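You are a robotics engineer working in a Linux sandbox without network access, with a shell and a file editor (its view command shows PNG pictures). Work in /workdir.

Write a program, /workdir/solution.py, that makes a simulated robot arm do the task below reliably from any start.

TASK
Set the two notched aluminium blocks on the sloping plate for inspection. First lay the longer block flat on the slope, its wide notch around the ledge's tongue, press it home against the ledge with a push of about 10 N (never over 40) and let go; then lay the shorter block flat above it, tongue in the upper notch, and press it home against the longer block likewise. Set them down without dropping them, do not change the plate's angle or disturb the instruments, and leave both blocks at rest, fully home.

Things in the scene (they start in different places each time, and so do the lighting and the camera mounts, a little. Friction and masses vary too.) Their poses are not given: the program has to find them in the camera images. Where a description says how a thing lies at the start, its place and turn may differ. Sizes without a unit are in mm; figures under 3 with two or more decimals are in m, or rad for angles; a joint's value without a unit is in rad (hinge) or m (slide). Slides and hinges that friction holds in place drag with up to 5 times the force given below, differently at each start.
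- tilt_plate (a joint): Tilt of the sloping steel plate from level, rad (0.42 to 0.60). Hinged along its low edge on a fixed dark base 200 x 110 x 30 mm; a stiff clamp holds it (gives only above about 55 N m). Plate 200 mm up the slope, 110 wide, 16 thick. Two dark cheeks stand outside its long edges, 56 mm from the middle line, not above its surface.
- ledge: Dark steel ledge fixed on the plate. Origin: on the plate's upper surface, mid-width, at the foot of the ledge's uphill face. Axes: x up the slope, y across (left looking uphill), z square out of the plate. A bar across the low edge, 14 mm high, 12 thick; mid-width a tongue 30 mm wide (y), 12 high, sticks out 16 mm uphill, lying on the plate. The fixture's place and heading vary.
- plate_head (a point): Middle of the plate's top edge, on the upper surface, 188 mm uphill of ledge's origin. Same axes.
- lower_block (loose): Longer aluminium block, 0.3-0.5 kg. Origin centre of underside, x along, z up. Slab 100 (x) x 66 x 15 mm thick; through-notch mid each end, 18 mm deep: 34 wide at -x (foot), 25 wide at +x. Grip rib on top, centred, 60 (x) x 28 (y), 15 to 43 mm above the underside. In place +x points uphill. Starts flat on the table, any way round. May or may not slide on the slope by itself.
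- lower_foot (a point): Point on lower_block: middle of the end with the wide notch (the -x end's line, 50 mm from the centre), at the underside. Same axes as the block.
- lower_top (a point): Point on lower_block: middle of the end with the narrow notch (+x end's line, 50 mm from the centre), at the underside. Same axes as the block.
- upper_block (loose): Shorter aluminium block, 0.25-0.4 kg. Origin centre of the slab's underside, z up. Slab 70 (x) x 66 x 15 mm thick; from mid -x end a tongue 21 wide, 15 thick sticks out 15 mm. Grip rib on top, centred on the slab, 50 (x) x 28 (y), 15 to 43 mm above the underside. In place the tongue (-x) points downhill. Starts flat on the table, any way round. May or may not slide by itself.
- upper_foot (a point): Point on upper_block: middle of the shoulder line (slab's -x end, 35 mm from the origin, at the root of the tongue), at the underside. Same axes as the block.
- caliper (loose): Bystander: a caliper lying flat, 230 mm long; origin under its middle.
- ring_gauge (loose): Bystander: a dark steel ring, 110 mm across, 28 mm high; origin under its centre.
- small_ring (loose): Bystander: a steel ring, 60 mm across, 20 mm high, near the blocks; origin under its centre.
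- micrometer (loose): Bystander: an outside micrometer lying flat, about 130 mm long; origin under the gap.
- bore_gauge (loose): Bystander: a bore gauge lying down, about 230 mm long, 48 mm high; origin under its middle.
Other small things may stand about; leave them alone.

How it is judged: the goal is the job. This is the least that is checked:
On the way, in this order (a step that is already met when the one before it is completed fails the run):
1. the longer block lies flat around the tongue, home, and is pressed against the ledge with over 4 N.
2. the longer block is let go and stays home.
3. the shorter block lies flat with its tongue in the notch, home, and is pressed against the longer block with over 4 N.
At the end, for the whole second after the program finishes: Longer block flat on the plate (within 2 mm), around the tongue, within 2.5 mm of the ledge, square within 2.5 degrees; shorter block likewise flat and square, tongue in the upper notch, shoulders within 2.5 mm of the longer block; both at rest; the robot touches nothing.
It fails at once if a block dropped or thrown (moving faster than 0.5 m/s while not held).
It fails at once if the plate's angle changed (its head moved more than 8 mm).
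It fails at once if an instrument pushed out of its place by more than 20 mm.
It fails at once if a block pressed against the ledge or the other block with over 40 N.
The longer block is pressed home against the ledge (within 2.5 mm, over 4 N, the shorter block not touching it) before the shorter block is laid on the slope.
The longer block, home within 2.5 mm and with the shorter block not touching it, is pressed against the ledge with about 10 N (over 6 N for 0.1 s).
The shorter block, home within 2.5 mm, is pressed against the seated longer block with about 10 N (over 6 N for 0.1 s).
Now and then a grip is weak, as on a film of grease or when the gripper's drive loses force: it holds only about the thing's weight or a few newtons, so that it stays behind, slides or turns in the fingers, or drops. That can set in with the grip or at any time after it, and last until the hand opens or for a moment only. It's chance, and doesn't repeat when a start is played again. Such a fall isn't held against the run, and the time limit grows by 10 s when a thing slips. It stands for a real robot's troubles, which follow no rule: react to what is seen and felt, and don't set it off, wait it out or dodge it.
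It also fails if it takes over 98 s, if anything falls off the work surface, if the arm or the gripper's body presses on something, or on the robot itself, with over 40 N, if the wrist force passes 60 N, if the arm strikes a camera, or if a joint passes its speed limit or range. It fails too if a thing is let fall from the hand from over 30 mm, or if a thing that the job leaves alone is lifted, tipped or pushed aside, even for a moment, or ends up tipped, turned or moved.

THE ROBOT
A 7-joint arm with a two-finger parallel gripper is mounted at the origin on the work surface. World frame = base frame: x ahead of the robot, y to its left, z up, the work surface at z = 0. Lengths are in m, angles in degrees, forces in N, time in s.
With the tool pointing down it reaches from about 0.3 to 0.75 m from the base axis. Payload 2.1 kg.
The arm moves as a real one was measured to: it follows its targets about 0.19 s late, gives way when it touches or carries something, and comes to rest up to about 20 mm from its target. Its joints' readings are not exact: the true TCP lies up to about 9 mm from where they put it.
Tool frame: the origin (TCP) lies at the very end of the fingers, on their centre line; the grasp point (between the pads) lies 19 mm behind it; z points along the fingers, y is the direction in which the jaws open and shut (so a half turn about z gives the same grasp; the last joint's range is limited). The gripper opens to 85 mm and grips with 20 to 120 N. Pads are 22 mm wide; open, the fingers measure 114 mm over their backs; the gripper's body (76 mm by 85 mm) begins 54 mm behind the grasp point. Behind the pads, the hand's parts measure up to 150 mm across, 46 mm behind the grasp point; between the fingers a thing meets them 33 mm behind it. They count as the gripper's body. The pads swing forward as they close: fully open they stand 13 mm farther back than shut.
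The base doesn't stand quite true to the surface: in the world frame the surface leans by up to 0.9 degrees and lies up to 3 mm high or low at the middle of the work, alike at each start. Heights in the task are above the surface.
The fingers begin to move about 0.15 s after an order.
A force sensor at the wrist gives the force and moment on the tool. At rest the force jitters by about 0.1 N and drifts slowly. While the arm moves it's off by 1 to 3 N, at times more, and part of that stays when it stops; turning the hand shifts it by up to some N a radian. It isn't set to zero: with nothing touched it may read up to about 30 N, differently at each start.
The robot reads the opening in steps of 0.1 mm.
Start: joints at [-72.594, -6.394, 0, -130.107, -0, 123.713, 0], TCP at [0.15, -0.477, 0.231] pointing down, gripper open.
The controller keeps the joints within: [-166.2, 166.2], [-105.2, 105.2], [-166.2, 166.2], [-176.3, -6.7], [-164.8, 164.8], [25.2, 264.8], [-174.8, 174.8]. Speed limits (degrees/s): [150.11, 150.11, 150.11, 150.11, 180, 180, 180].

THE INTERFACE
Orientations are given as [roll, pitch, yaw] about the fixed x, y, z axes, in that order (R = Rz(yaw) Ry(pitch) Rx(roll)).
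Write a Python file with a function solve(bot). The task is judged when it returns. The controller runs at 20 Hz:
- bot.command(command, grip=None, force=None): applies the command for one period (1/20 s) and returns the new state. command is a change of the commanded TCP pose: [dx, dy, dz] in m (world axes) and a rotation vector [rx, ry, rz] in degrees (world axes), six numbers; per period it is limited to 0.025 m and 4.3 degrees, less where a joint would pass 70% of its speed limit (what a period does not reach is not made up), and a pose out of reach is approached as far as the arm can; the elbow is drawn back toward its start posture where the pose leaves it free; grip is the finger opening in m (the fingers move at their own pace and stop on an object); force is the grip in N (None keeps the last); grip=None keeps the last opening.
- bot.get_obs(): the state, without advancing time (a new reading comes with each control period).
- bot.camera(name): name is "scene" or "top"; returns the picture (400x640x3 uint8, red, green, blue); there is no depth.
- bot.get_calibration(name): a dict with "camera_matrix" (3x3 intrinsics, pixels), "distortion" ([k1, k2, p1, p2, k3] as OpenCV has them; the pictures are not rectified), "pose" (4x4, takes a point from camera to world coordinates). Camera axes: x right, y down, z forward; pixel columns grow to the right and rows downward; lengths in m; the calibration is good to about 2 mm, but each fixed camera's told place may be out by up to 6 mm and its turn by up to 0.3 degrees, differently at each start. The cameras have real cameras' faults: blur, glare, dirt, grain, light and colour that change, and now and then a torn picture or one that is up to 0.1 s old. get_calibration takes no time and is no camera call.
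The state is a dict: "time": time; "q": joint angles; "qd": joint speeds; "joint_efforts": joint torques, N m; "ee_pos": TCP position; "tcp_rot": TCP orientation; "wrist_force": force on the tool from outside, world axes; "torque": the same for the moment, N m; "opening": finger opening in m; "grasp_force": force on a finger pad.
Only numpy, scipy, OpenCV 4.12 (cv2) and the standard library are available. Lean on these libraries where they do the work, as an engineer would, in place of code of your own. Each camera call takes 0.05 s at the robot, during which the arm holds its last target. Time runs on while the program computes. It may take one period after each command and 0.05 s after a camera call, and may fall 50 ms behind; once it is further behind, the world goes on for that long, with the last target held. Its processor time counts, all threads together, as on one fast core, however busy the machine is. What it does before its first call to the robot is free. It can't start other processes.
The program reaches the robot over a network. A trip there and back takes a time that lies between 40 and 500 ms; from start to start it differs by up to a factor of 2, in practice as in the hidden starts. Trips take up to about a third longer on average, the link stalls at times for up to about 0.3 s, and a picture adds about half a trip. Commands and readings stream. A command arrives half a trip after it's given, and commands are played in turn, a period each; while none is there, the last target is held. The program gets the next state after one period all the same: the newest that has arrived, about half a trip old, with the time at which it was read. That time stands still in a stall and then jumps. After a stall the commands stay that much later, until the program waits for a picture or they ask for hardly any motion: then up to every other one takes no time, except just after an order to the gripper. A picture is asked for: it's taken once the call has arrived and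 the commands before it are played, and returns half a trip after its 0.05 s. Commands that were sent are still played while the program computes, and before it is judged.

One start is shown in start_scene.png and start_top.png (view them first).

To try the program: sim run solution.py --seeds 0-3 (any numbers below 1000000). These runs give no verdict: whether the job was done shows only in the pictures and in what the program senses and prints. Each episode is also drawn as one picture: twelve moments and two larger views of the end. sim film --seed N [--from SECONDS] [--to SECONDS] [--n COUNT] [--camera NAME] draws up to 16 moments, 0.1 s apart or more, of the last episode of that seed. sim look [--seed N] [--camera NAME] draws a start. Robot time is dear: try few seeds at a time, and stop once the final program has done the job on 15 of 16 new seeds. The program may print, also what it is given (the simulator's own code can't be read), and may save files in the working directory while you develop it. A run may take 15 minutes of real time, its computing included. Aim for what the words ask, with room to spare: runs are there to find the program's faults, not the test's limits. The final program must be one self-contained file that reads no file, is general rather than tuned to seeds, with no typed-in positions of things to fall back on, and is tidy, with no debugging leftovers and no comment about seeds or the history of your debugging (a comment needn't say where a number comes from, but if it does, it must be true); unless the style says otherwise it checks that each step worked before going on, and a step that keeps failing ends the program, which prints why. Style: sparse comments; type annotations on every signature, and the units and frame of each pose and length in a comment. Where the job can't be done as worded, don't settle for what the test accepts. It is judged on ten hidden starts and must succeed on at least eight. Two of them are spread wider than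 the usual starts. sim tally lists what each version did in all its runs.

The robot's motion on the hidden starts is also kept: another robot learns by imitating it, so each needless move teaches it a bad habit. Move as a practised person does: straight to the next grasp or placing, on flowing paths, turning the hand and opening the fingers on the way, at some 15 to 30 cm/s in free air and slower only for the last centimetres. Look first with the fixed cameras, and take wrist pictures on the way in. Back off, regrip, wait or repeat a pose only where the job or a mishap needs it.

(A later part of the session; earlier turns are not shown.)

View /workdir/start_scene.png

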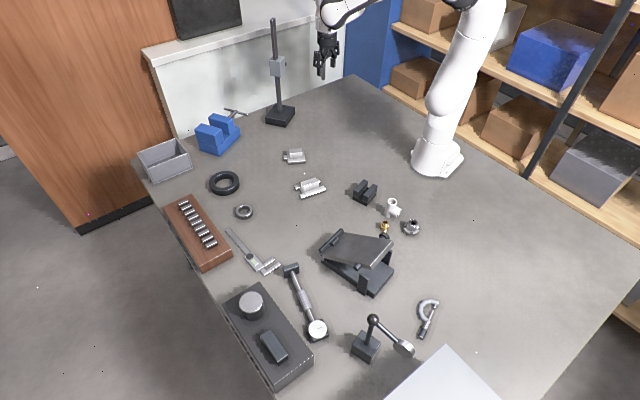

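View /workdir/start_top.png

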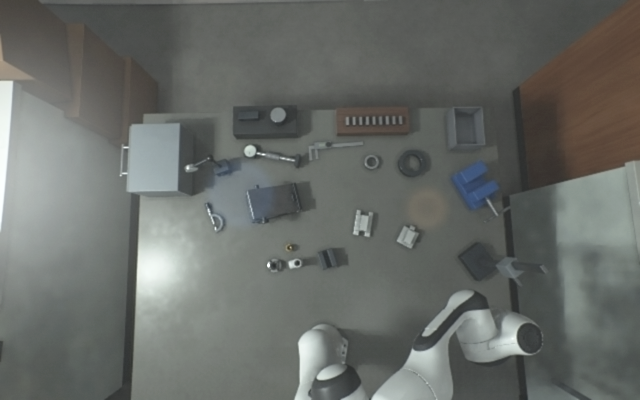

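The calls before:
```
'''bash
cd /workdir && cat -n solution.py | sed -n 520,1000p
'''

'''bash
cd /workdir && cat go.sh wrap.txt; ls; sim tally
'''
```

```text
   520	
   521	        error = twist(self.pose, self.goals[-self.lag])
   522	        for direction in yielding:
   523	            error[:3] -= direction * (direction @ error[:3])
   524	        pace = twist(self.goals[-self.lag - 4], self.goals[-self.lag + 2]) / (6 * DT)
   525	        calm = 1 / (1 + np.sum((pace / np.repeat([0.04, 0.15], 3)) ** 2) ** 2)
   526	        self.unsettled -= 1
   527	        correction = (self.fresh and self.unsettled < 0) * calm * 0.45 / self.lag * error
   528	        bound = np.repeat([0.012, 0.05], 3)
   529	        self.trim = np.clip((self.trim + correction) * (0.95 + 0.05 * calm), -bound, bound)
   530	
   531	        travel = inverse @ (twist(self.goal, goal) + correction) + elbow_drift(q, jacobian, inverse)
   532	        self.drag = np.clip(self.drag + np.clip(travel / 0.001, -0.6, 0.6), -1, 1)
   533	        torque = JOINT_FRICTION * self.drag + JOINT_BIAS + jacobian[:3].T @ (push + self.payload * UP)
   534	        stiffness = JOINT_STIFFNESS + flange.T @ FLANGE_STIFFNESS @ flange
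   535	        offset = jacobian @ np.linalg.solve(stiffness, torque) + self.trim
   536	
   537	        change = twist(self.target, moved(goal, offset[:3], offset[3:]))
   538	        shift, turn = limited(change[:3], 0.022), limited(change[3:], np.radians(4.2))
   539	        self.target = moved(self.target, shift, turn)
   540	        self.goal = goal
   541	        self.goals.append(goal)
   542	        self._read(self.bot.command(np.concatenate([shift, np.degrees(turn)]), grip, force))
   543	
   544	    def look(self, cameras: Sequence[str], repeats: int = 1) -> list[View]:
   545	        """Take pictures; their round trips also tell how late the arm follows."""
   546	        pictures, times = [], []
   547	        for name in list(cameras) * repeats:
   548	            pictures.append(self.bot.camera(name))
   549	            times.append(self.bot.get_obs()["time"])
   550	        if len(times) > 2:
   551	            trip = (np.median(np.diff(times)) - DT) / 1.5
   552	            self.lag = int(np.clip(round((trip + 0.24) / DT), 4, 16))
   553	        self._read(self.bot.get_obs())
   554	        self.goals.extend([self.goal] * self.lag)
   555	        return [View(self.bot.get_calibration(name), pictures[k::len(cameras)]) for k, name in enumerate(cameras)]
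   556	
   557	
   558	# ---------------------------------------------------------------- paths
   559	
   560	SPEED, TURN_RATE, ACCELERATION = 0.27, np.radians(72), 0.6  # m/s, rad/s, m/s^2
   561	WRIST_RANGE = np.radians(155)
   562	CREEP = 0.022  # m/s, toward a contact
   563	
   564	
   565	def heading(tcp: Array) -> float:
   566	    """World yaw of a downward TCP pose, taken from its y axis, which stays level on the slope."""
   567	    return float(np.arctan2(tcp[0, 1], -tcp[1, 1]))
   568	
   569	
   570	def bearing(tcp: Array) -> float:
   571	    return float(np.arctan2(tcp[1, 3], tcp[0, 3]))
   572	
   573	
   574	def wrist_angle(tcp: Array) -> float:
   575	    """The last joint's angle at a TCP pose (world)."""
   576	    q = np.array([bearing(tcp), 0.2, 0, -2.2, 0, 2.4, wrapped(bearing(tcp) - heading(tcp))])
   577	    for _ in range(6):
   578	        pose, jacobian, _ = kinematics(q)
   579	        inverse = np.linalg.pinv(jacobian)
   580	        q += limited(inverse @ twist(pose, tcp) + 15 * elbow_drift(q, jacobian, inverse), 0.6)
   581	    return float(wrapped(q[6]))
   582	
   583	
   584	def spin_between(start: Array, end: Array) -> float:
   585	    """Turn of the hand about the vertical between TCP poses (world) that keeps the last joint in range."""
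   586	    rough = bearing(end) - bearing(start) - wrist_angle(end) + wrist_angle(start)
   587	    return float(rough + wrapped(heading(end) - heading(start) - rough))
   588	
   589	
   590	def curve(start: Array, via: Sequence[Array], end: Array, spin: float = 0.0,
   591	          turning: tuple[float, float] = (0, 1)) -> Array:
   592	    """TCP poses (world) along a spline steered by via points (m, world).
   593	
   594	    The hand spins by about spin and takes on the end's lean over the part of the way given by turning.
   595	    """
   596	    points = np.array([start[:3, 3], *via, end[:3, 3]])
   597	    degree = min(3, len(points) - 1)
   598	    knots = np.r_[[0] * degree, np.linspace(0, 1, len(points) - degree + 1), [1] * degree]
   599	    s = np.linspace(0, 1, 100)
   600	    share = np.clip((s - turning[0]) / (turning[1] - turning[0]), 0, 1)
   601	    share = (share * share * (3 - 2 * share))[:, None]
   602	    lean = [np.cross(pose[:3, 2], UP) / np.sinc(np.arccos(min(1, -pose[2, 2])) / np.pi) for pose in (start, end)]
   603	    upright = [moved(pose, np.zeros(3), -turn) for pose, turn in zip((start, end), lean)]
   604	    spin += wrapped(twist(*upright)[5] - spin)
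   605	    turns = Rotation.from_rotvec(lean[0] + share * (lean[1] - lean[0])) * Rotation.from_rotvec(share * spin * UP)
   606	    poses = np.tile(np.eye(4), (len(s), 1, 1))
   607	    poses[:, :3, :3] = turns.as_matrix() @ upright[0][:3, :3]
   608	    poses[:, :3, 3] = BSpline(knots, points, degree)(s)
   609	    return poses
   610	
   611	
   612	def arc(start: Array, end: Array, load: Array, obstacles: Parts, leaving: bool, arriving: bool) -> Array:
   613	    """A low path between TCP poses (world), leaving and arriving along the fingers where asked.
   614	
   615	    It is raised until the load's points (m, tool frame) clear the obstacles and the things on the table.
   616	    """
   617	    spin = spin_between(start, end)
   618	    for lift in np.arange(0, 0.16, 0.02):
   619	        out, back = ([pose[:3, 3] - 0.05 * pose[:3, 2], pose[:3, 3] - 0.09 * pose[:3, 2] + lift * UP]
   620	                     for pose in (start, end))
   621	        poses = curve(start, out * leaving + back[::-1] * arriving, end, spin,
   622	                      (0.15 * leaving * (1 if arriving else 3), 0.85 if leaving else 0.75))
   623	        away = [p for p in poses[::2] if min(np.linalg.norm(p[:3, 3] - e[:3, 3]) for e in (start, end)) > 0.06]
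   624	        if not away:
   625	            break
   626	        points = np.concatenate([apply(p, load) for p in away])
   627	        gap = min(solid.distance(apply(np.linalg.inv(pose), points)).min() for solid, pose in obstacles)
   628	        if gap > 0.025 and points[:, 2].min() > 0.05:
   629	            break
   630	    return poses
   631	
   632	
   633	def timed(poses: Array, end_speed: float = 0.0) -> list[Array]:
   634	    """One pose per period along the path, within the speed limits."""
   635	    turns = Rotation.from_matrix(poses[:, :3, :3])
   636	    steps = np.c_[np.diff(poses[:, :3, 3], axis=0), (turns[1:] * turns[:-1].inv()).as_rotvec()]
   637	    lengths = 1e-9 + np.linalg.norm([np.linalg.norm(steps[:, :3], axis=1),
   638	                                     np.linalg.norm(steps[:, 3:], axis=1) * SPEED / TURN_RATE], 4, axis=0)
   639	    along = np.r_[0, np.cumsum(lengths)]
   640	    left = along[-1] - along
   641	    speed = np.minimum.reduce([np.full(len(along), SPEED), np.sqrt(2 * ACCELERATION * along),
   642	                               np.sqrt(end_speed ** 2 + 2 * ACCELERATION * left), CREEP + 3.0 * left])
   643	    times = np.r_[0, np.cumsum(2 * lengths / (speed[1:] + speed[:-1]))]
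   644	    ticks = np.linspace(0, times[-1], int(np.ceil(times[-1] / DT)) + 1)[1:]
   645	    index = np.interp(np.interp(ticks, times, along), along, np.arange(len(along)))
   646	    whole = np.minimum(index.astype(int), len(steps) - 1)
   647	    return [moved(poses[i], f * steps[i, :3], f * steps[i, 3:]) for i, f in zip(whole, index - whole)]
   648	
   649	
   650	# ---------------------------------------------------------------- on the slope
   651	
   652	GRASP_HEIGHT = 0.021  # m, TCP above the block's underside
   653	GRASPS = [frame((0, 0, GRASP_HEIGHT), yaw) @ np.diag([1.0, -1, -1, 1]) for yaw in (0, np.pi)]  # TCP, block frame
   654	OPEN, RIB = 0.062, 0.028  # m
   655	GRIP = 70.0  # N
   656	PRESS, SEAT = 11.0, 5.0  # N, down the slope and onto the plate
   657	LEVELLING = 0.06  # rad/s
   658	TONGUE = 0.016  # m, how far short of home a block stops when it misses the notch
   659	
   660	
   661	def note(arm: Arm, *what: Any) -> None:
   662	    arm.bot.note(*what)
   663	
   664	
   665	def holds_rib(arm: Arm) -> bool:
   666	    return abs(arm.obs["opening"] - RIB) < 0.006
   667	
   668	
   669	def check_held(arm: Arm) -> None:
   670	    if not holds_rib(arm):
   671	        raise Mishap("it is not in the fingers")
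   672	
   673	
   674	class Contact:
   675	    """Guides the held block on the plate by touch. Positions (m) and forces (N) are in the slope frame."""
   676	
   677	    def __init__(self, arm: Arm, block: Block, slope: Array, grasp: Array, offset: Array, tare: Array) -> None:
   678	        self.arm, self.block, self.slope, self.axes = arm, block, slope, slope[:3, :3]
   679	        self.grasp, self.held = grasp, np.linalg.inv(grasp)
   680	        self.offset = offset.copy()  # where the arm reads the block to be, less where it is
   681	        self.tare = tare  # the wrench with the block hanging free
   682	        self.asked = [np.zeros(3)] * 20  # contact force wanted in each period so far
   683	        self.extra = np.zeros(3)  # push added to reach it
   684	        self.friction = 0.6  # coefficient, until it has been felt
   685	        self.rates = np.array([0.025, LEVELLING, 0.025])  # rad/s at which the hand gives way to a tipping block
   686	        self.leaning = np.zeros(3)  # about each axis, the way it last tipped
   687	        self.tipping = np.zeros(3)  # about each axis, the moment as a share of the one that tips it
   688	
   689	    def place(self, tcp: Optional[Array] = None) -> Array:
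   690	        """The block's origin for a TCP pose (world), by default the measured one."""
   691	        tcp = self.arm.pose if tcp is None else tcp
   692	        return ((tcp @ self.held)[:3, 3] - self.slope[:3, 3]) @ self.axes - self.offset
   693	
   694	    def short(self) -> float:
   695	        """Distance left to home."""
   696	        return self.place()[0] - self.block.home
   697	
   698	    def felt(self, count: int = 3) -> tuple[Array, Array]:
   699	        """Contact force, and its moment (N m) about the middle of the slab."""
   700	        wrench = self.arm.wrench(count) - self.tare
   701	        lever = -(TOOL + GRASP_HEIGHT - 0.007) * self.arm.pose[:3, 2]
   702	        return wrench[:3] @ self.axes, (wrench[3:] + np.cross(lever, wrench[:3])) @ self.axes
   703	
   704	    def step(self, velocity: Sequence[float] = (0, 0), press: Optional[float] = None, seat: float = SEAT,
   705	             square: bool = False) -> None:
   706	        """One period: move at velocity (m/s), or press downhill, while the plate levels the block."""
   707	        arm = self.arm
   708	        check_held(arm)
   709	        force, moment = self.felt()
   710	        forced = np.array([press is not None, 0, 1])
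   711	        self.asked.append(self.asked[-1] + np.clip((press or 0, 0, seat) - self.asked[-1], -1.2, 1.2))
   712	        error = np.clip(self.asked[-arm.lag] - force, -3, 3)
   713	        self.extra = forced * np.clip(self.extra + arm.fresh * 0.35 / arm.lag * error, -5, 5)
   714	
   715	        lead = self.place() - self.place(arm.goal)
   716	        follow = forced * np.clip(0.15 * (lead - np.clip(lead, -0.001, 0.001)), -0.015 * DT, 0.015 * DT)
   717	        limits = np.array([0.033, self.block.half_length, 0.033]) * np.maximum(force[[2, 2, 0]], 5)
   718	        self.tipping = np.clip(moment / limits, -1, 1) * (1, 1, square)
   719	        excess = self.tipping - np.clip(self.tipping, -0.3, 0.3)
   720	        self.rates = np.where(excess * self.leaning < 0, np.maximum(self.rates / 3, 0.008), self.rates)
   721	        self.leaning = np.where(excess != 0, np.sign(excess), self.leaning)
   722	        turn = self.rates * DT * excess
   723	        shift = np.r_[velocity, 0] * DT + arm.fresh * follow
   724	        goal = moved(arm.goal @ self.held, self.axes @ shift, arm.fresh * self.axes @ turn) @ self.grasp
   725	        note(arm, None, force, moment, self.place(), self.place(arm.goal), self.asked[-1] + self.extra)
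   726	        arm.step(goal, -self.axes @ (self.asked[-1] + self.extra), self.axes.T[[0, 1, 2] if square else [0, 2]])
   727	
   728	    def rebase(self, axis: int, beyond: float = 0.0) -> None:
   729	        """Bring the goal back to the hand (plus beyond) along an axis, keeping up the force there."""
   730	        arm = self.arm
   731	        lead = (self.place(arm.goal) - self.place())[axis] - beyond
   732	        arm.goal = moved(arm.goal, -lead * self.axes[:, axis])
   733	        arm.unsettled = arm.lag
   734	        now = self.asked[-1].copy()
   735	        now[axis] = max(self.felt()[0][axis], 0) * (axis != 1)
   736	        self.asked += [now] * arm.lag
   737	
   738	    def touch_down(self) -> None:
   739	        """Lower the block until it meets the plate."""
   740	        arm, normal = self.arm, self.axes[:, 2]
   741	        note(arm, "descend")
   742	        rough, free = self.tare, []
   743	        for k in range(70):
   744	            check_held(arm)
   745	            if arm.lag - 4 <= k <= arm.lag + 3 and (arm.wrenches[-1] - rough)[:3] @ normal < 1.8:
   746	                free.append(arm.wrenches[-1])
   747	                self.tare = np.median(free, 0)
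   748	            arm.step(moved(arm.goal, -CREEP * DT * normal), yielding=[normal])
   749	            if k >= 3 and self.felt()[0][2] > (1.8 if len(free) > 3 else 3.5):
   750	                break
   751	        else:
   752	            raise GiveUp("the plate is not where the cameras showed it")
   753	        self.rebase(2)
   754	
   755	    def level(self) -> None:
   756	        """Press the block onto the plate until it no longer stands on one end."""
   757	        arm = self.arm
   758	        note(arm, "level")
   759	        calm = 0
   760	        for k in range(160):
   761	            self.step(seat=8.0)
   762	            calm = calm + 1 if abs(self.tipping[1]) < 0.55 or self.rates[1] < LEVELLING else 0
   763	            if calm >= 4 and k >= arm.lag and self.felt()[0][2] > 5:
   764	                self.rates = np.minimum(self.rates, 0.025)
   765	                return
   766	            if k > 30 and not calm:
   767	                self.rates[1] = 0.15
   768	        raise Mishap("it does not come to lie flat")
   769	
   770	    def slide(self, lane: float) -> None:
   771	        """Slide downhill along y = lane until something stops the block."""
   772	        arm = self.arm
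   773	        note(self.arm, "slide")
   774	        self.rebase(0)
   775	        self.asked[-1] = self.asked[-1] * (0, 0, 1)
   776	        lined_up, trail, drags = False, [], []
   777	        for k in range(200):
   778	            goal, here = self.place(arm.goal), self.place()
   779	            lined_up = lined_up or abs(lane - here[1]) < 0.001 and abs(lane - goal[1]) < 1e-4 or k > 40
   780	            go = lined_up or goal[0] - self.block.home > TONGUE + 0.005
   781	            self.step((-CREEP * go, np.clip((lane - goal[1]) / DT, -0.02, 0.02)))
   782	            if self.short() < -0.012:
   783	                raise Mishap("the fingers slide along the rib")
   784	            if not arm.fresh:
   785	                continue
   786	            force = self.felt()[0]
   787	            trail.append((self.short(), arm.trim))
   788	            still = [trim for x, trim in trail if x < self.short() + 0.0005]
   789	            if len(still) < min(4, len(trail)):
   790	                drags.append(force[0])
   791	            if len(drags) > 6:
   792	                self.friction = float(np.clip(np.median(drags[-15:]) / SEAT, 0.1, 0.8))
   793	            if len(still) >= 4 and force[0] > self.friction * SEAT + 2.0:
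   794	                arm.trim = still[0]
   795	                return self.rebase(0)
   796	        raise Mishap("nothing stops it")
   797	
   798	    def find_notch(self) -> None:
   799	        """Feel sideways, away from the corner that has caught, until the tongue is in the notch."""
   800	        note(self.arm, "feel", self.place())
   801	        for _ in range(5):
   802	            self.step(press=5.0)
   803	        force, moment = self.felt(6)
   804	        corner = -(moment[2] + 0.05 * force[1]) / max(force[0], 1.0)  # its y from the block's middle
   805	        first = self.block.snag * (1 if corner > 0 else -1)
   806	        start, trim = self.place(), self.arm.trim
   807	        note(self.arm, "feel2", corner, self.friction)
   808	        for side, reach in ((first, 0.008), (-first, 0.014), (first, 0.018)):
   809	            for _ in range(120):
   810	                self.step((0, 0.009 * side), press=5.0, seat=4.0)
   811	                gone, force = self.place() - start, self.felt()[0]
   812	                at_wall = -side * force[1] > 2.5 + max(self.friction, 0.25) * 9.0
   813	                if gone[0] < -0.0025 or at_wall:
   814	                    self.arm.trim = trim
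   815	                    note(self.arm, "in", self.place(), at_wall)
   816	                    return self.rebase(1, side * (-0.0015 if at_wall else 0.0005))
   817	                if side * gone[1] > reach:
   818	                    break
   819	            self.rebase(1)
   820	        for _ in range(40):
   821	            self.step((0, np.clip((start - self.place(self.arm.goal))[1] / DT, -0.015, 0.015)), press=3.0, seat=4.0)
   822	        self.arm.trim = trim
   823	        raise Misfit("tongue and notch do not go together")
   824	
   825	    def press(self) -> None:
   826	        """Press the block home until the force has stood steady."""
   827	        note(self.arm, "press", self.place())
   828	        start, trail = self.short(), []
   829	        for _ in range(100):
   830	            self.step(press=PRESS, seat=SEAT + 1, square=True)
   831	            if self.short() < start - 0.007:
   832	                raise Mishap("it gives way under the push")
   833	            if self.arm.fresh:
   834	                trail = trail + [self.short()] if self.felt()[0][0] > PRESS - 1.5 else []
   835	            if len(trail) >= 6 and abs(trail[-6] - trail[-1]) < 0.0005 and (np.abs(self.tipping[1:]).max() < 0.7 or len(trail) > 20):
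   836	                return
   837	        raise Mishap("the push does not build up")
   838	
   839	    def ease(self) -> None:
   840	        """Take the push away and leave the block's weight to the plate."""
   841	        arm = self.arm
   842	        note(arm, "ease")
   843	        push = self.asked[-1] + self.extra
   844	        rest = np.array([1.5, 0, arm.payload * self.axes[2, 2]])
   845	        for share in np.linspace(0, 1, 7)[1:]:
   846	            arm.step(arm.goal, -self.axes @ (push + share * (rest - push)), np.eye(3))
   847	
   848	
   849	# ---------------------------------------------------------------- the job
   850	
   851	CAMERAS = ("scene", "top")
   852	SEEN = 0.4  # share of a thing's edges that must be found, per camera
   853	SHADED = 0.27  # least match of a block's shading on the slope
   854	SIGHT_BIAS = np.array([-0.003, 0.001])  # m, slope frame: where the scene camera sees a block, less where it is
   855	ARM_OFFSET = np.array([0.0, -0.006, 0.0])  # m, world: the arm's reading at a place, less the cameras'
   856	ARM_SKEW = np.radians([-0.55, -0.55, 0.25])  # rotation vector, world: the same for the hand's turn
   857	NOT_HOME = 0.0075  # m short of home, as seen, beyond which the tongue is not in the notch
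   858	TRIES = 5
   859	
   860	
   861	class Job:
   862	    def __init__(self, bot: Any) -> None:
   863	        self.arm = Arm(bot)
   864	        self.lookout = self.arm.pose  # TCP pose (world) at which the arm hides nothing
   865	        self.survey()
   866	        self.offset = ARM_OFFSET @ self.slope[:3, :3]  # m, slope frame: the same at the plate
   867	        self.lane = 0.0  # m, slope y of the notch
   868	
   869	    def survey(self) -> None:
   870	        """Find the fixture and both blocks."""
   871	        for _ in range(3):
   872	            views = self.arm.look(CAMERAS, 2)
   873	            self.fixture = find_fixture(views)
   874	            self.parts = fixture_parts(self.fixture.params)
   875	            self.slope = self.parts[0][1]
   876	            longer = find_on_table(views, LONGER, lambda p: True)
   877	            shorter = longer and find_on_table(views, SHORTER, lambda p: np.linalg.norm(p - longer.params[:2]) > 0.06)
   878	            note(self.arm, "fit", self.fixture, longer, shorter, self.arm.lag)
   879	            if shorter and all(fit.scores.mean() > SEEN - 0.05 for fit in (self.fixture, longer, shorter)):
   880	                self.places = {LONGER: on_table(longer.params), SHORTER: on_table(shorter.params)}  # world poses
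   881	                self.bare = views[0]
   882	                self.first_seen = {LONGER: longer, SHORTER: shorter}
   883	                return
   884	        raise GiveUp("cannot make out the fixture and both blocks")
   885	
   886	    def obstacles(self, block: Block) -> Parts:
   887	        return [*self.parts, *((other.solid, pose) for other, pose in self.places.items() if other is not block)]
   888	
   889	    def home(self, block: Block) -> Array:
   890	        return self.slope @ frame((block.home, self.lane, 0))
   891	
   892	    def in_lane(self, block: Block) -> bool:
   893	        """Whether the block lies on the plate so that it only needs sliding home."""
   894	        local = np.linalg.inv(self.home(block)) @ self.places[block]
   895	        return bool(local[0, 0] > np.cos(0.1) and np.abs(local[1:3, 3]).max() < 0.012)
   896	
   897	    def travel(self, end: Array, block: Block, arriving: bool) -> None:
   898	        """Take the open hand to a TCP pose (world)."""
   899	        arm = self.arm
   900	        gap = np.abs(np.linalg.inv(end) @ arm.goal - np.eye(4))
   901	        if gap[:3, :3].max() < 0.2 and np.all(gap[:3, 3] < (0.06, 0.012, 0.02)):
   902	            path = curve(arm.goal, [], end)
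   903	        else:
   904	            leaving = any(np.linalg.norm(arm.goal[:3, 3] - pose[:3, 3]) < 0.08 for pose in self.places.values())
   905	            path = arc(arm.goal, end, HAND.corners[:24], self.obstacles(block), leaving or not arriving, arriving)
   906	        for pose in timed(path):
   907	            arm.step(pose, grip=OPEN)
   908	
   909	    def pick(self, block: Block) -> tuple[Array, Array]:
   910	        """Grasp the block by its rib; returns the TCP's pose in the block's frame and the empty hand's wrench."""
   911	        arm = self.arm
   912	        place = moved(self.places[block], self.slope[:3, :3] @ self.offset if self.in_lane(block) else ARM_OFFSET, ARM_SKEW)
   913	
   914	        def effort(grasp: Array) -> float:
   915	            take, lay = place @ grasp, self.home(block) @ grasp
   916	            strain = max(0, abs(wrist_angle(take)) - WRIST_RANGE, abs(wrist_angle(lay)) - WRIST_RANGE)
   917	            return abs(spin_between(arm.goal, take)) + 1.5 * abs(spin_between(take, lay)) + 40 * strain
   918	
   919	        grasp = min(GRASPS, key=effort)
   920	        self.grasp = grasp
   921	        note(arm, "reach")
   922	        self.travel(place @ grasp, block, arriving=True)
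   923	        empty = arm.wrench(6)
   924	        note(arm, "close")
   925	        for _ in range(arm.lag + 14):
   926	            arm.step(arm.goal, yielding=[arm.goal[:3, 2]], grip=0.0, force=GRIP)
   927	            if arm.obs["grasp_force"] > 0.6 * GRIP:
   928	                break
   929	        check_held(arm)
   930	        if arm.obs["grasp_force"] < 0.3 * GRIP:
   931	            raise Mishap("the fingers do not grip")
   932	        arm.payload = block.weight
   933	        return grasp, empty
   934	
   935	    def carry(self, block: Block, grasp: Array) -> None:
   936	        """Bring the block to just above the plate, a little uphill of the tongue's reach."""
   937	        arm = self.arm
   938	        hover = self.home(block) @ frame(self.offset + (TONGUE + 0.014, 0, 0.016))
   939	        hover = moved(hover, np.zeros(3), ARM_SKEW) @ grasp
   940	        load = apply(np.linalg.inv(grasp), block.solid.corners)
   941	        note(arm, "carry")
   942	        for pose in timed(arc(arm.goal, hover, load, self.obstacles(block), True, True), CREEP):
   943	            arm.step(pose)
   944	            check_held(arm)
   945	
   946	    def sight(self, block: Block, near: Array, reach: float) -> Optional[Array]:
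   947	        """Position (m, slope frame) of the block on the plate, if the scene camera shows it within reach of near."""
   948	        error = self.fixture.shifts[0]
   949	        for _ in range(2):
   950	            view, = self.arm.look(CAMERAS[:1])
   951	            pose = self.slope @ frame(np.r_[near[:2] + SIGHT_BIAS, 0])
   952	            hand = moved(self.arm.pose, -self.slope[:3, :3] @ self.offset)
   953	            others = [(solid, moved(place, error)) for solid, place in [(HAND, hand), *self.obstacles(block)[3:]]]
   954	            shift, score = match_shading(view, self.bare, block, moved(pose, error), reach, others)
   955	            note(self.arm, "seen", (near[:2] + shift, round(score, 2)), near)
   956	            if score > SHADED:
   957	                return np.r_[near[:2] + shift, 0]
   958	        return None
   959	
   960	    def release(self) -> None:
   961	        arm = self.arm
   962	        arm.payload = 0.0
   963	        note(arm, "open")
   964	        for _ in range(5):
   965	            arm.step(arm.goal, yielding=np.eye(3), grip=OPEN)
   966	
   967	    def await_open(self) -> None:
   968	        for _ in range(40):
   969	            if self.arm.obs["opening"] > OPEN - 0.015:
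   970	                return
   971	            self.arm.step(self.arm.goal, yielding=np.eye(3), grip=OPEN)
   972	        raise GiveUp("the fingers do not open")
   973	
   974	    def seat(self, block: Block, contact: Contact) -> None:
   975	        """Slide the block home, press it there and let go."""
   976	        try:
   977	            contact.level()
   978	            seen = self.sight(block, contact.place(), 0.018)
   979	            if seen is not None:
   980	                # The shorter block keeps the arm's lane from the longer one, which is finer than the camera's.
   981	                contact.offset += (contact.place() - seen) * (1, block is LONGER, 1)
   982	                self.offset[1] = contact.offset[1]
   983	            contact.slide(self.lane if contact.short() > TONGUE else contact.place()[1])
   984	            if contact.short() > (NOT_HOME / 2 if seen is None else NOT_HOME):
   985	                contact.find_notch()
   986	                contact.slide(contact.place(self.arm.goal)[1])
   987	            contact.press()
   988	        finally:
   989	            self.places[block] = self.slope @ frame(np.r_[np.clip(contact.place()[:2], (block.home, -0.01), (1, 0.01)), 0])
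   990	            contact.ease()
   991	        self.release()
   992	        seen = self.sight(block, contact.place(), 0.024)
   993	        self.await_open()
   994	        if seen is not None and seen[0] - block.home > NOT_HOME:
   995	            raise Mishap("it is not home")
   996	        self.lane = contact.place()[1]
   997	        self.places[block] = self.home(block)
   998	
   999	    def place(self, block: Block) -> None:
  1000	        arm, lying = self.arm, self.in_lane(block)
```

```text
#!/bin/bash
(cat solution.py; echo "INJ=${2:-[]}; FLIP=${3:-0}"; cat wrap.txt) > dev.py; sim run dev.py --seeds $1 | sed 's/array//g' | tee -a runs.txt


_solve = solve
def solve(bot):
    import pickle, os, traceback, time
    np.set_printoptions(precision=4, suppress=True, linewidth=220)
    class P:
        def __init__(s): s.L=[]; s.I=[]; s.N=[]; s.tag='start'; s.x=None; s.st={}; s.cnt={}
        def get_obs(s): return bot.get_obs()
        def get_calibration(s,n): return bot.get_calibration(n)
        def camera(s,n):
            im=bot.camera(n); s.I.append((n,len(s.L),bot.get_obs(),im)); return im
        def command(s,c,grip=None,force=None):
            fake=False; g0=grip
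            for k,(kind,tag,nth,ticks) in enumerate(INJ):
                st=s.st.setdefault(k,0)
                if st==0 and s.tag==tag and s.cnt.get(tag)==nth and len(s.L)-s.N[-1][0]>=ticks: st=1; s.t0=len(s.L); print('INJECT',kind,bot.get_obs()['time'],bot.get_obs()['ee_pos'])
                if st==1:
                    if (g0 or 0)>0.04: st=2
                    elif kind=='stay' and bot.get_obs()['ee_pos'][2]>0.047 or kind=='drop' and len(s.L)-s.t0>4: st=2; grip=0.0
                    else: grip=0.031; fake=True
                s.st[k]=st
            o=bot.command(c,grip,force)
            if fake and o['opening']<0.033: o=dict(o,opening=0.027,grasp_force=70.0)
            s.L.append(dict(o,cmd=np.array(c),tag=s.tag,x=s.x,goal=s.arm.goal,trim=s.arm.trim.copy(),drag=s.arm.drag.copy(),grip=grip,force=force,payload=s.arm.payload)); s.x=None; return o
        def note(s,tag,*a):
            if tag is None: s.x=a; return
            s.cnt[tag]=s.cnt.get(tag,0)+1; s.tag=tag; s.N.append((len(s.L),tag,a))
            if a: print('%.1f'%bot.get_obs()['time'],tag,*[(x.params,x.scores.round(2)) if isinstance(x,Fit) else x for x in a])
    p=P(); init=Arm.__init__
    def i2(self,b): init(self,b); p.arm=self
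    Arm.__init__=i2
    if FLIP:
        sv=Job.survey
        def sv2(self): sv(self); self.places[LONGER]=self.places[LONGER]@frame(yaw=np.pi)
        Job.survey=sv2
    try: _solve(p)
    except Exception: traceback.print_exc(file=__import__('sys').stdout)
    for n in ('scene','top'): p.camera(n)
    fn='logs/r%d.pkl'%(int(time.time()*10)*10+os.getpid()%10)
    pickle.dump(dict(L=p.L,I=p.I,N=[(i,t,[tuple(x) if isinstance(x,Fit) else x for x in a]) for i,t,a in p.N],cal={n:bot.get_calibration(n) for n in ('scene','top')}),open(fn,'wb')); print(fn)
a1.py
a2.py
a3.py
a4.py
a5.py
a6.py
a7.py
a8.py
blk.pkl
crop.py
data
dbg.py
dev.py
ends.py
exp1.py
fix.pkl
go.sh
grab.py
held.pkl
kin.py
logs
looks
mkset.py
pics
plot.py
rect.py
runs.txt
s2.py
s3.py
s4.py
s5.py
s6.py
s7.py
show.py
solution.py
start_scene.png
start_top.png
t1.py
t10.py
t11.py
t12.py
t13.py
t14.py
t15.py
t2.py
t3.py
t4.py
t5.py
t6.py
t7.py
t8.py
t9.py
tab.py
v_probe.py
vis.py
wrap.txt
z1.png
z2.png
versions 1-2: 10 runs
version 3, exp1.py: 1 runs, on seeds 3; peak wrist force 12 N, highest fall 0 mm, largest shift of a thing to be left alone 0 mm
version 4, dev.py: 1 runs, on seeds 3; peak wrist force 10 N, highest fall 1 mm, largest shift of a thing to be left alone 0 mm
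version 5, dev.py: 1 runs, on seeds 3; peak wrist force 11 N, highest fall 0 mm, largest shift of a thing to be left alone 0 mm
version 6, dev.py: 3 runs, on seeds 0-2; peak wrist force 11 N, highest fall 0 mm, largest shift of a thing to be left alone 0 mm
version 7, dev.py: 4 runs, on seeds 4-7; peak wrist force 12 N, highest fall 0 mm, largest shift of a thing to be left alone 0 mm
version 8, dev.py: 6 runs, on seeds 8-13; peak wrist force 17 N, highest fall 0 mm, largest shift of a thing to be left alone 0 mm
version 9, dev.py: 1 runs, on seeds 10; peak wrist force 12 N, highest fall 1 mm, largest shift of a thing to be left alone 0 mm
version 10, dev.py: 1 runs, on seeds 14; peak wrist force 6 N, highest fall 0 mm, largest shift of a thing to be left alone 0 mm
version 11, dev.py: 1 runs, on seeds 15; peak wrist force 11 N, highest fall 0 mm, largest shift of a thing to be left alone 0 mm
version 12, dev.py: 1 runs, on seeds 14; peak wrist force 12 N, highest fall 0 mm, largest shift of a thing to be left alone 0 mm
version 13, dev.py: 1 runs, on seeds 16; peak wrist force 9 N, highest fall 58 mm, largest shift of a thing to be left alone 0 mm
version 14, dev.py: 1 runs, on seeds 17; peak wrist force 12 N, highest fall 10 mm, largest shift of a thing to be left alone 0 mm
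The program as it stands hasn't run.
```

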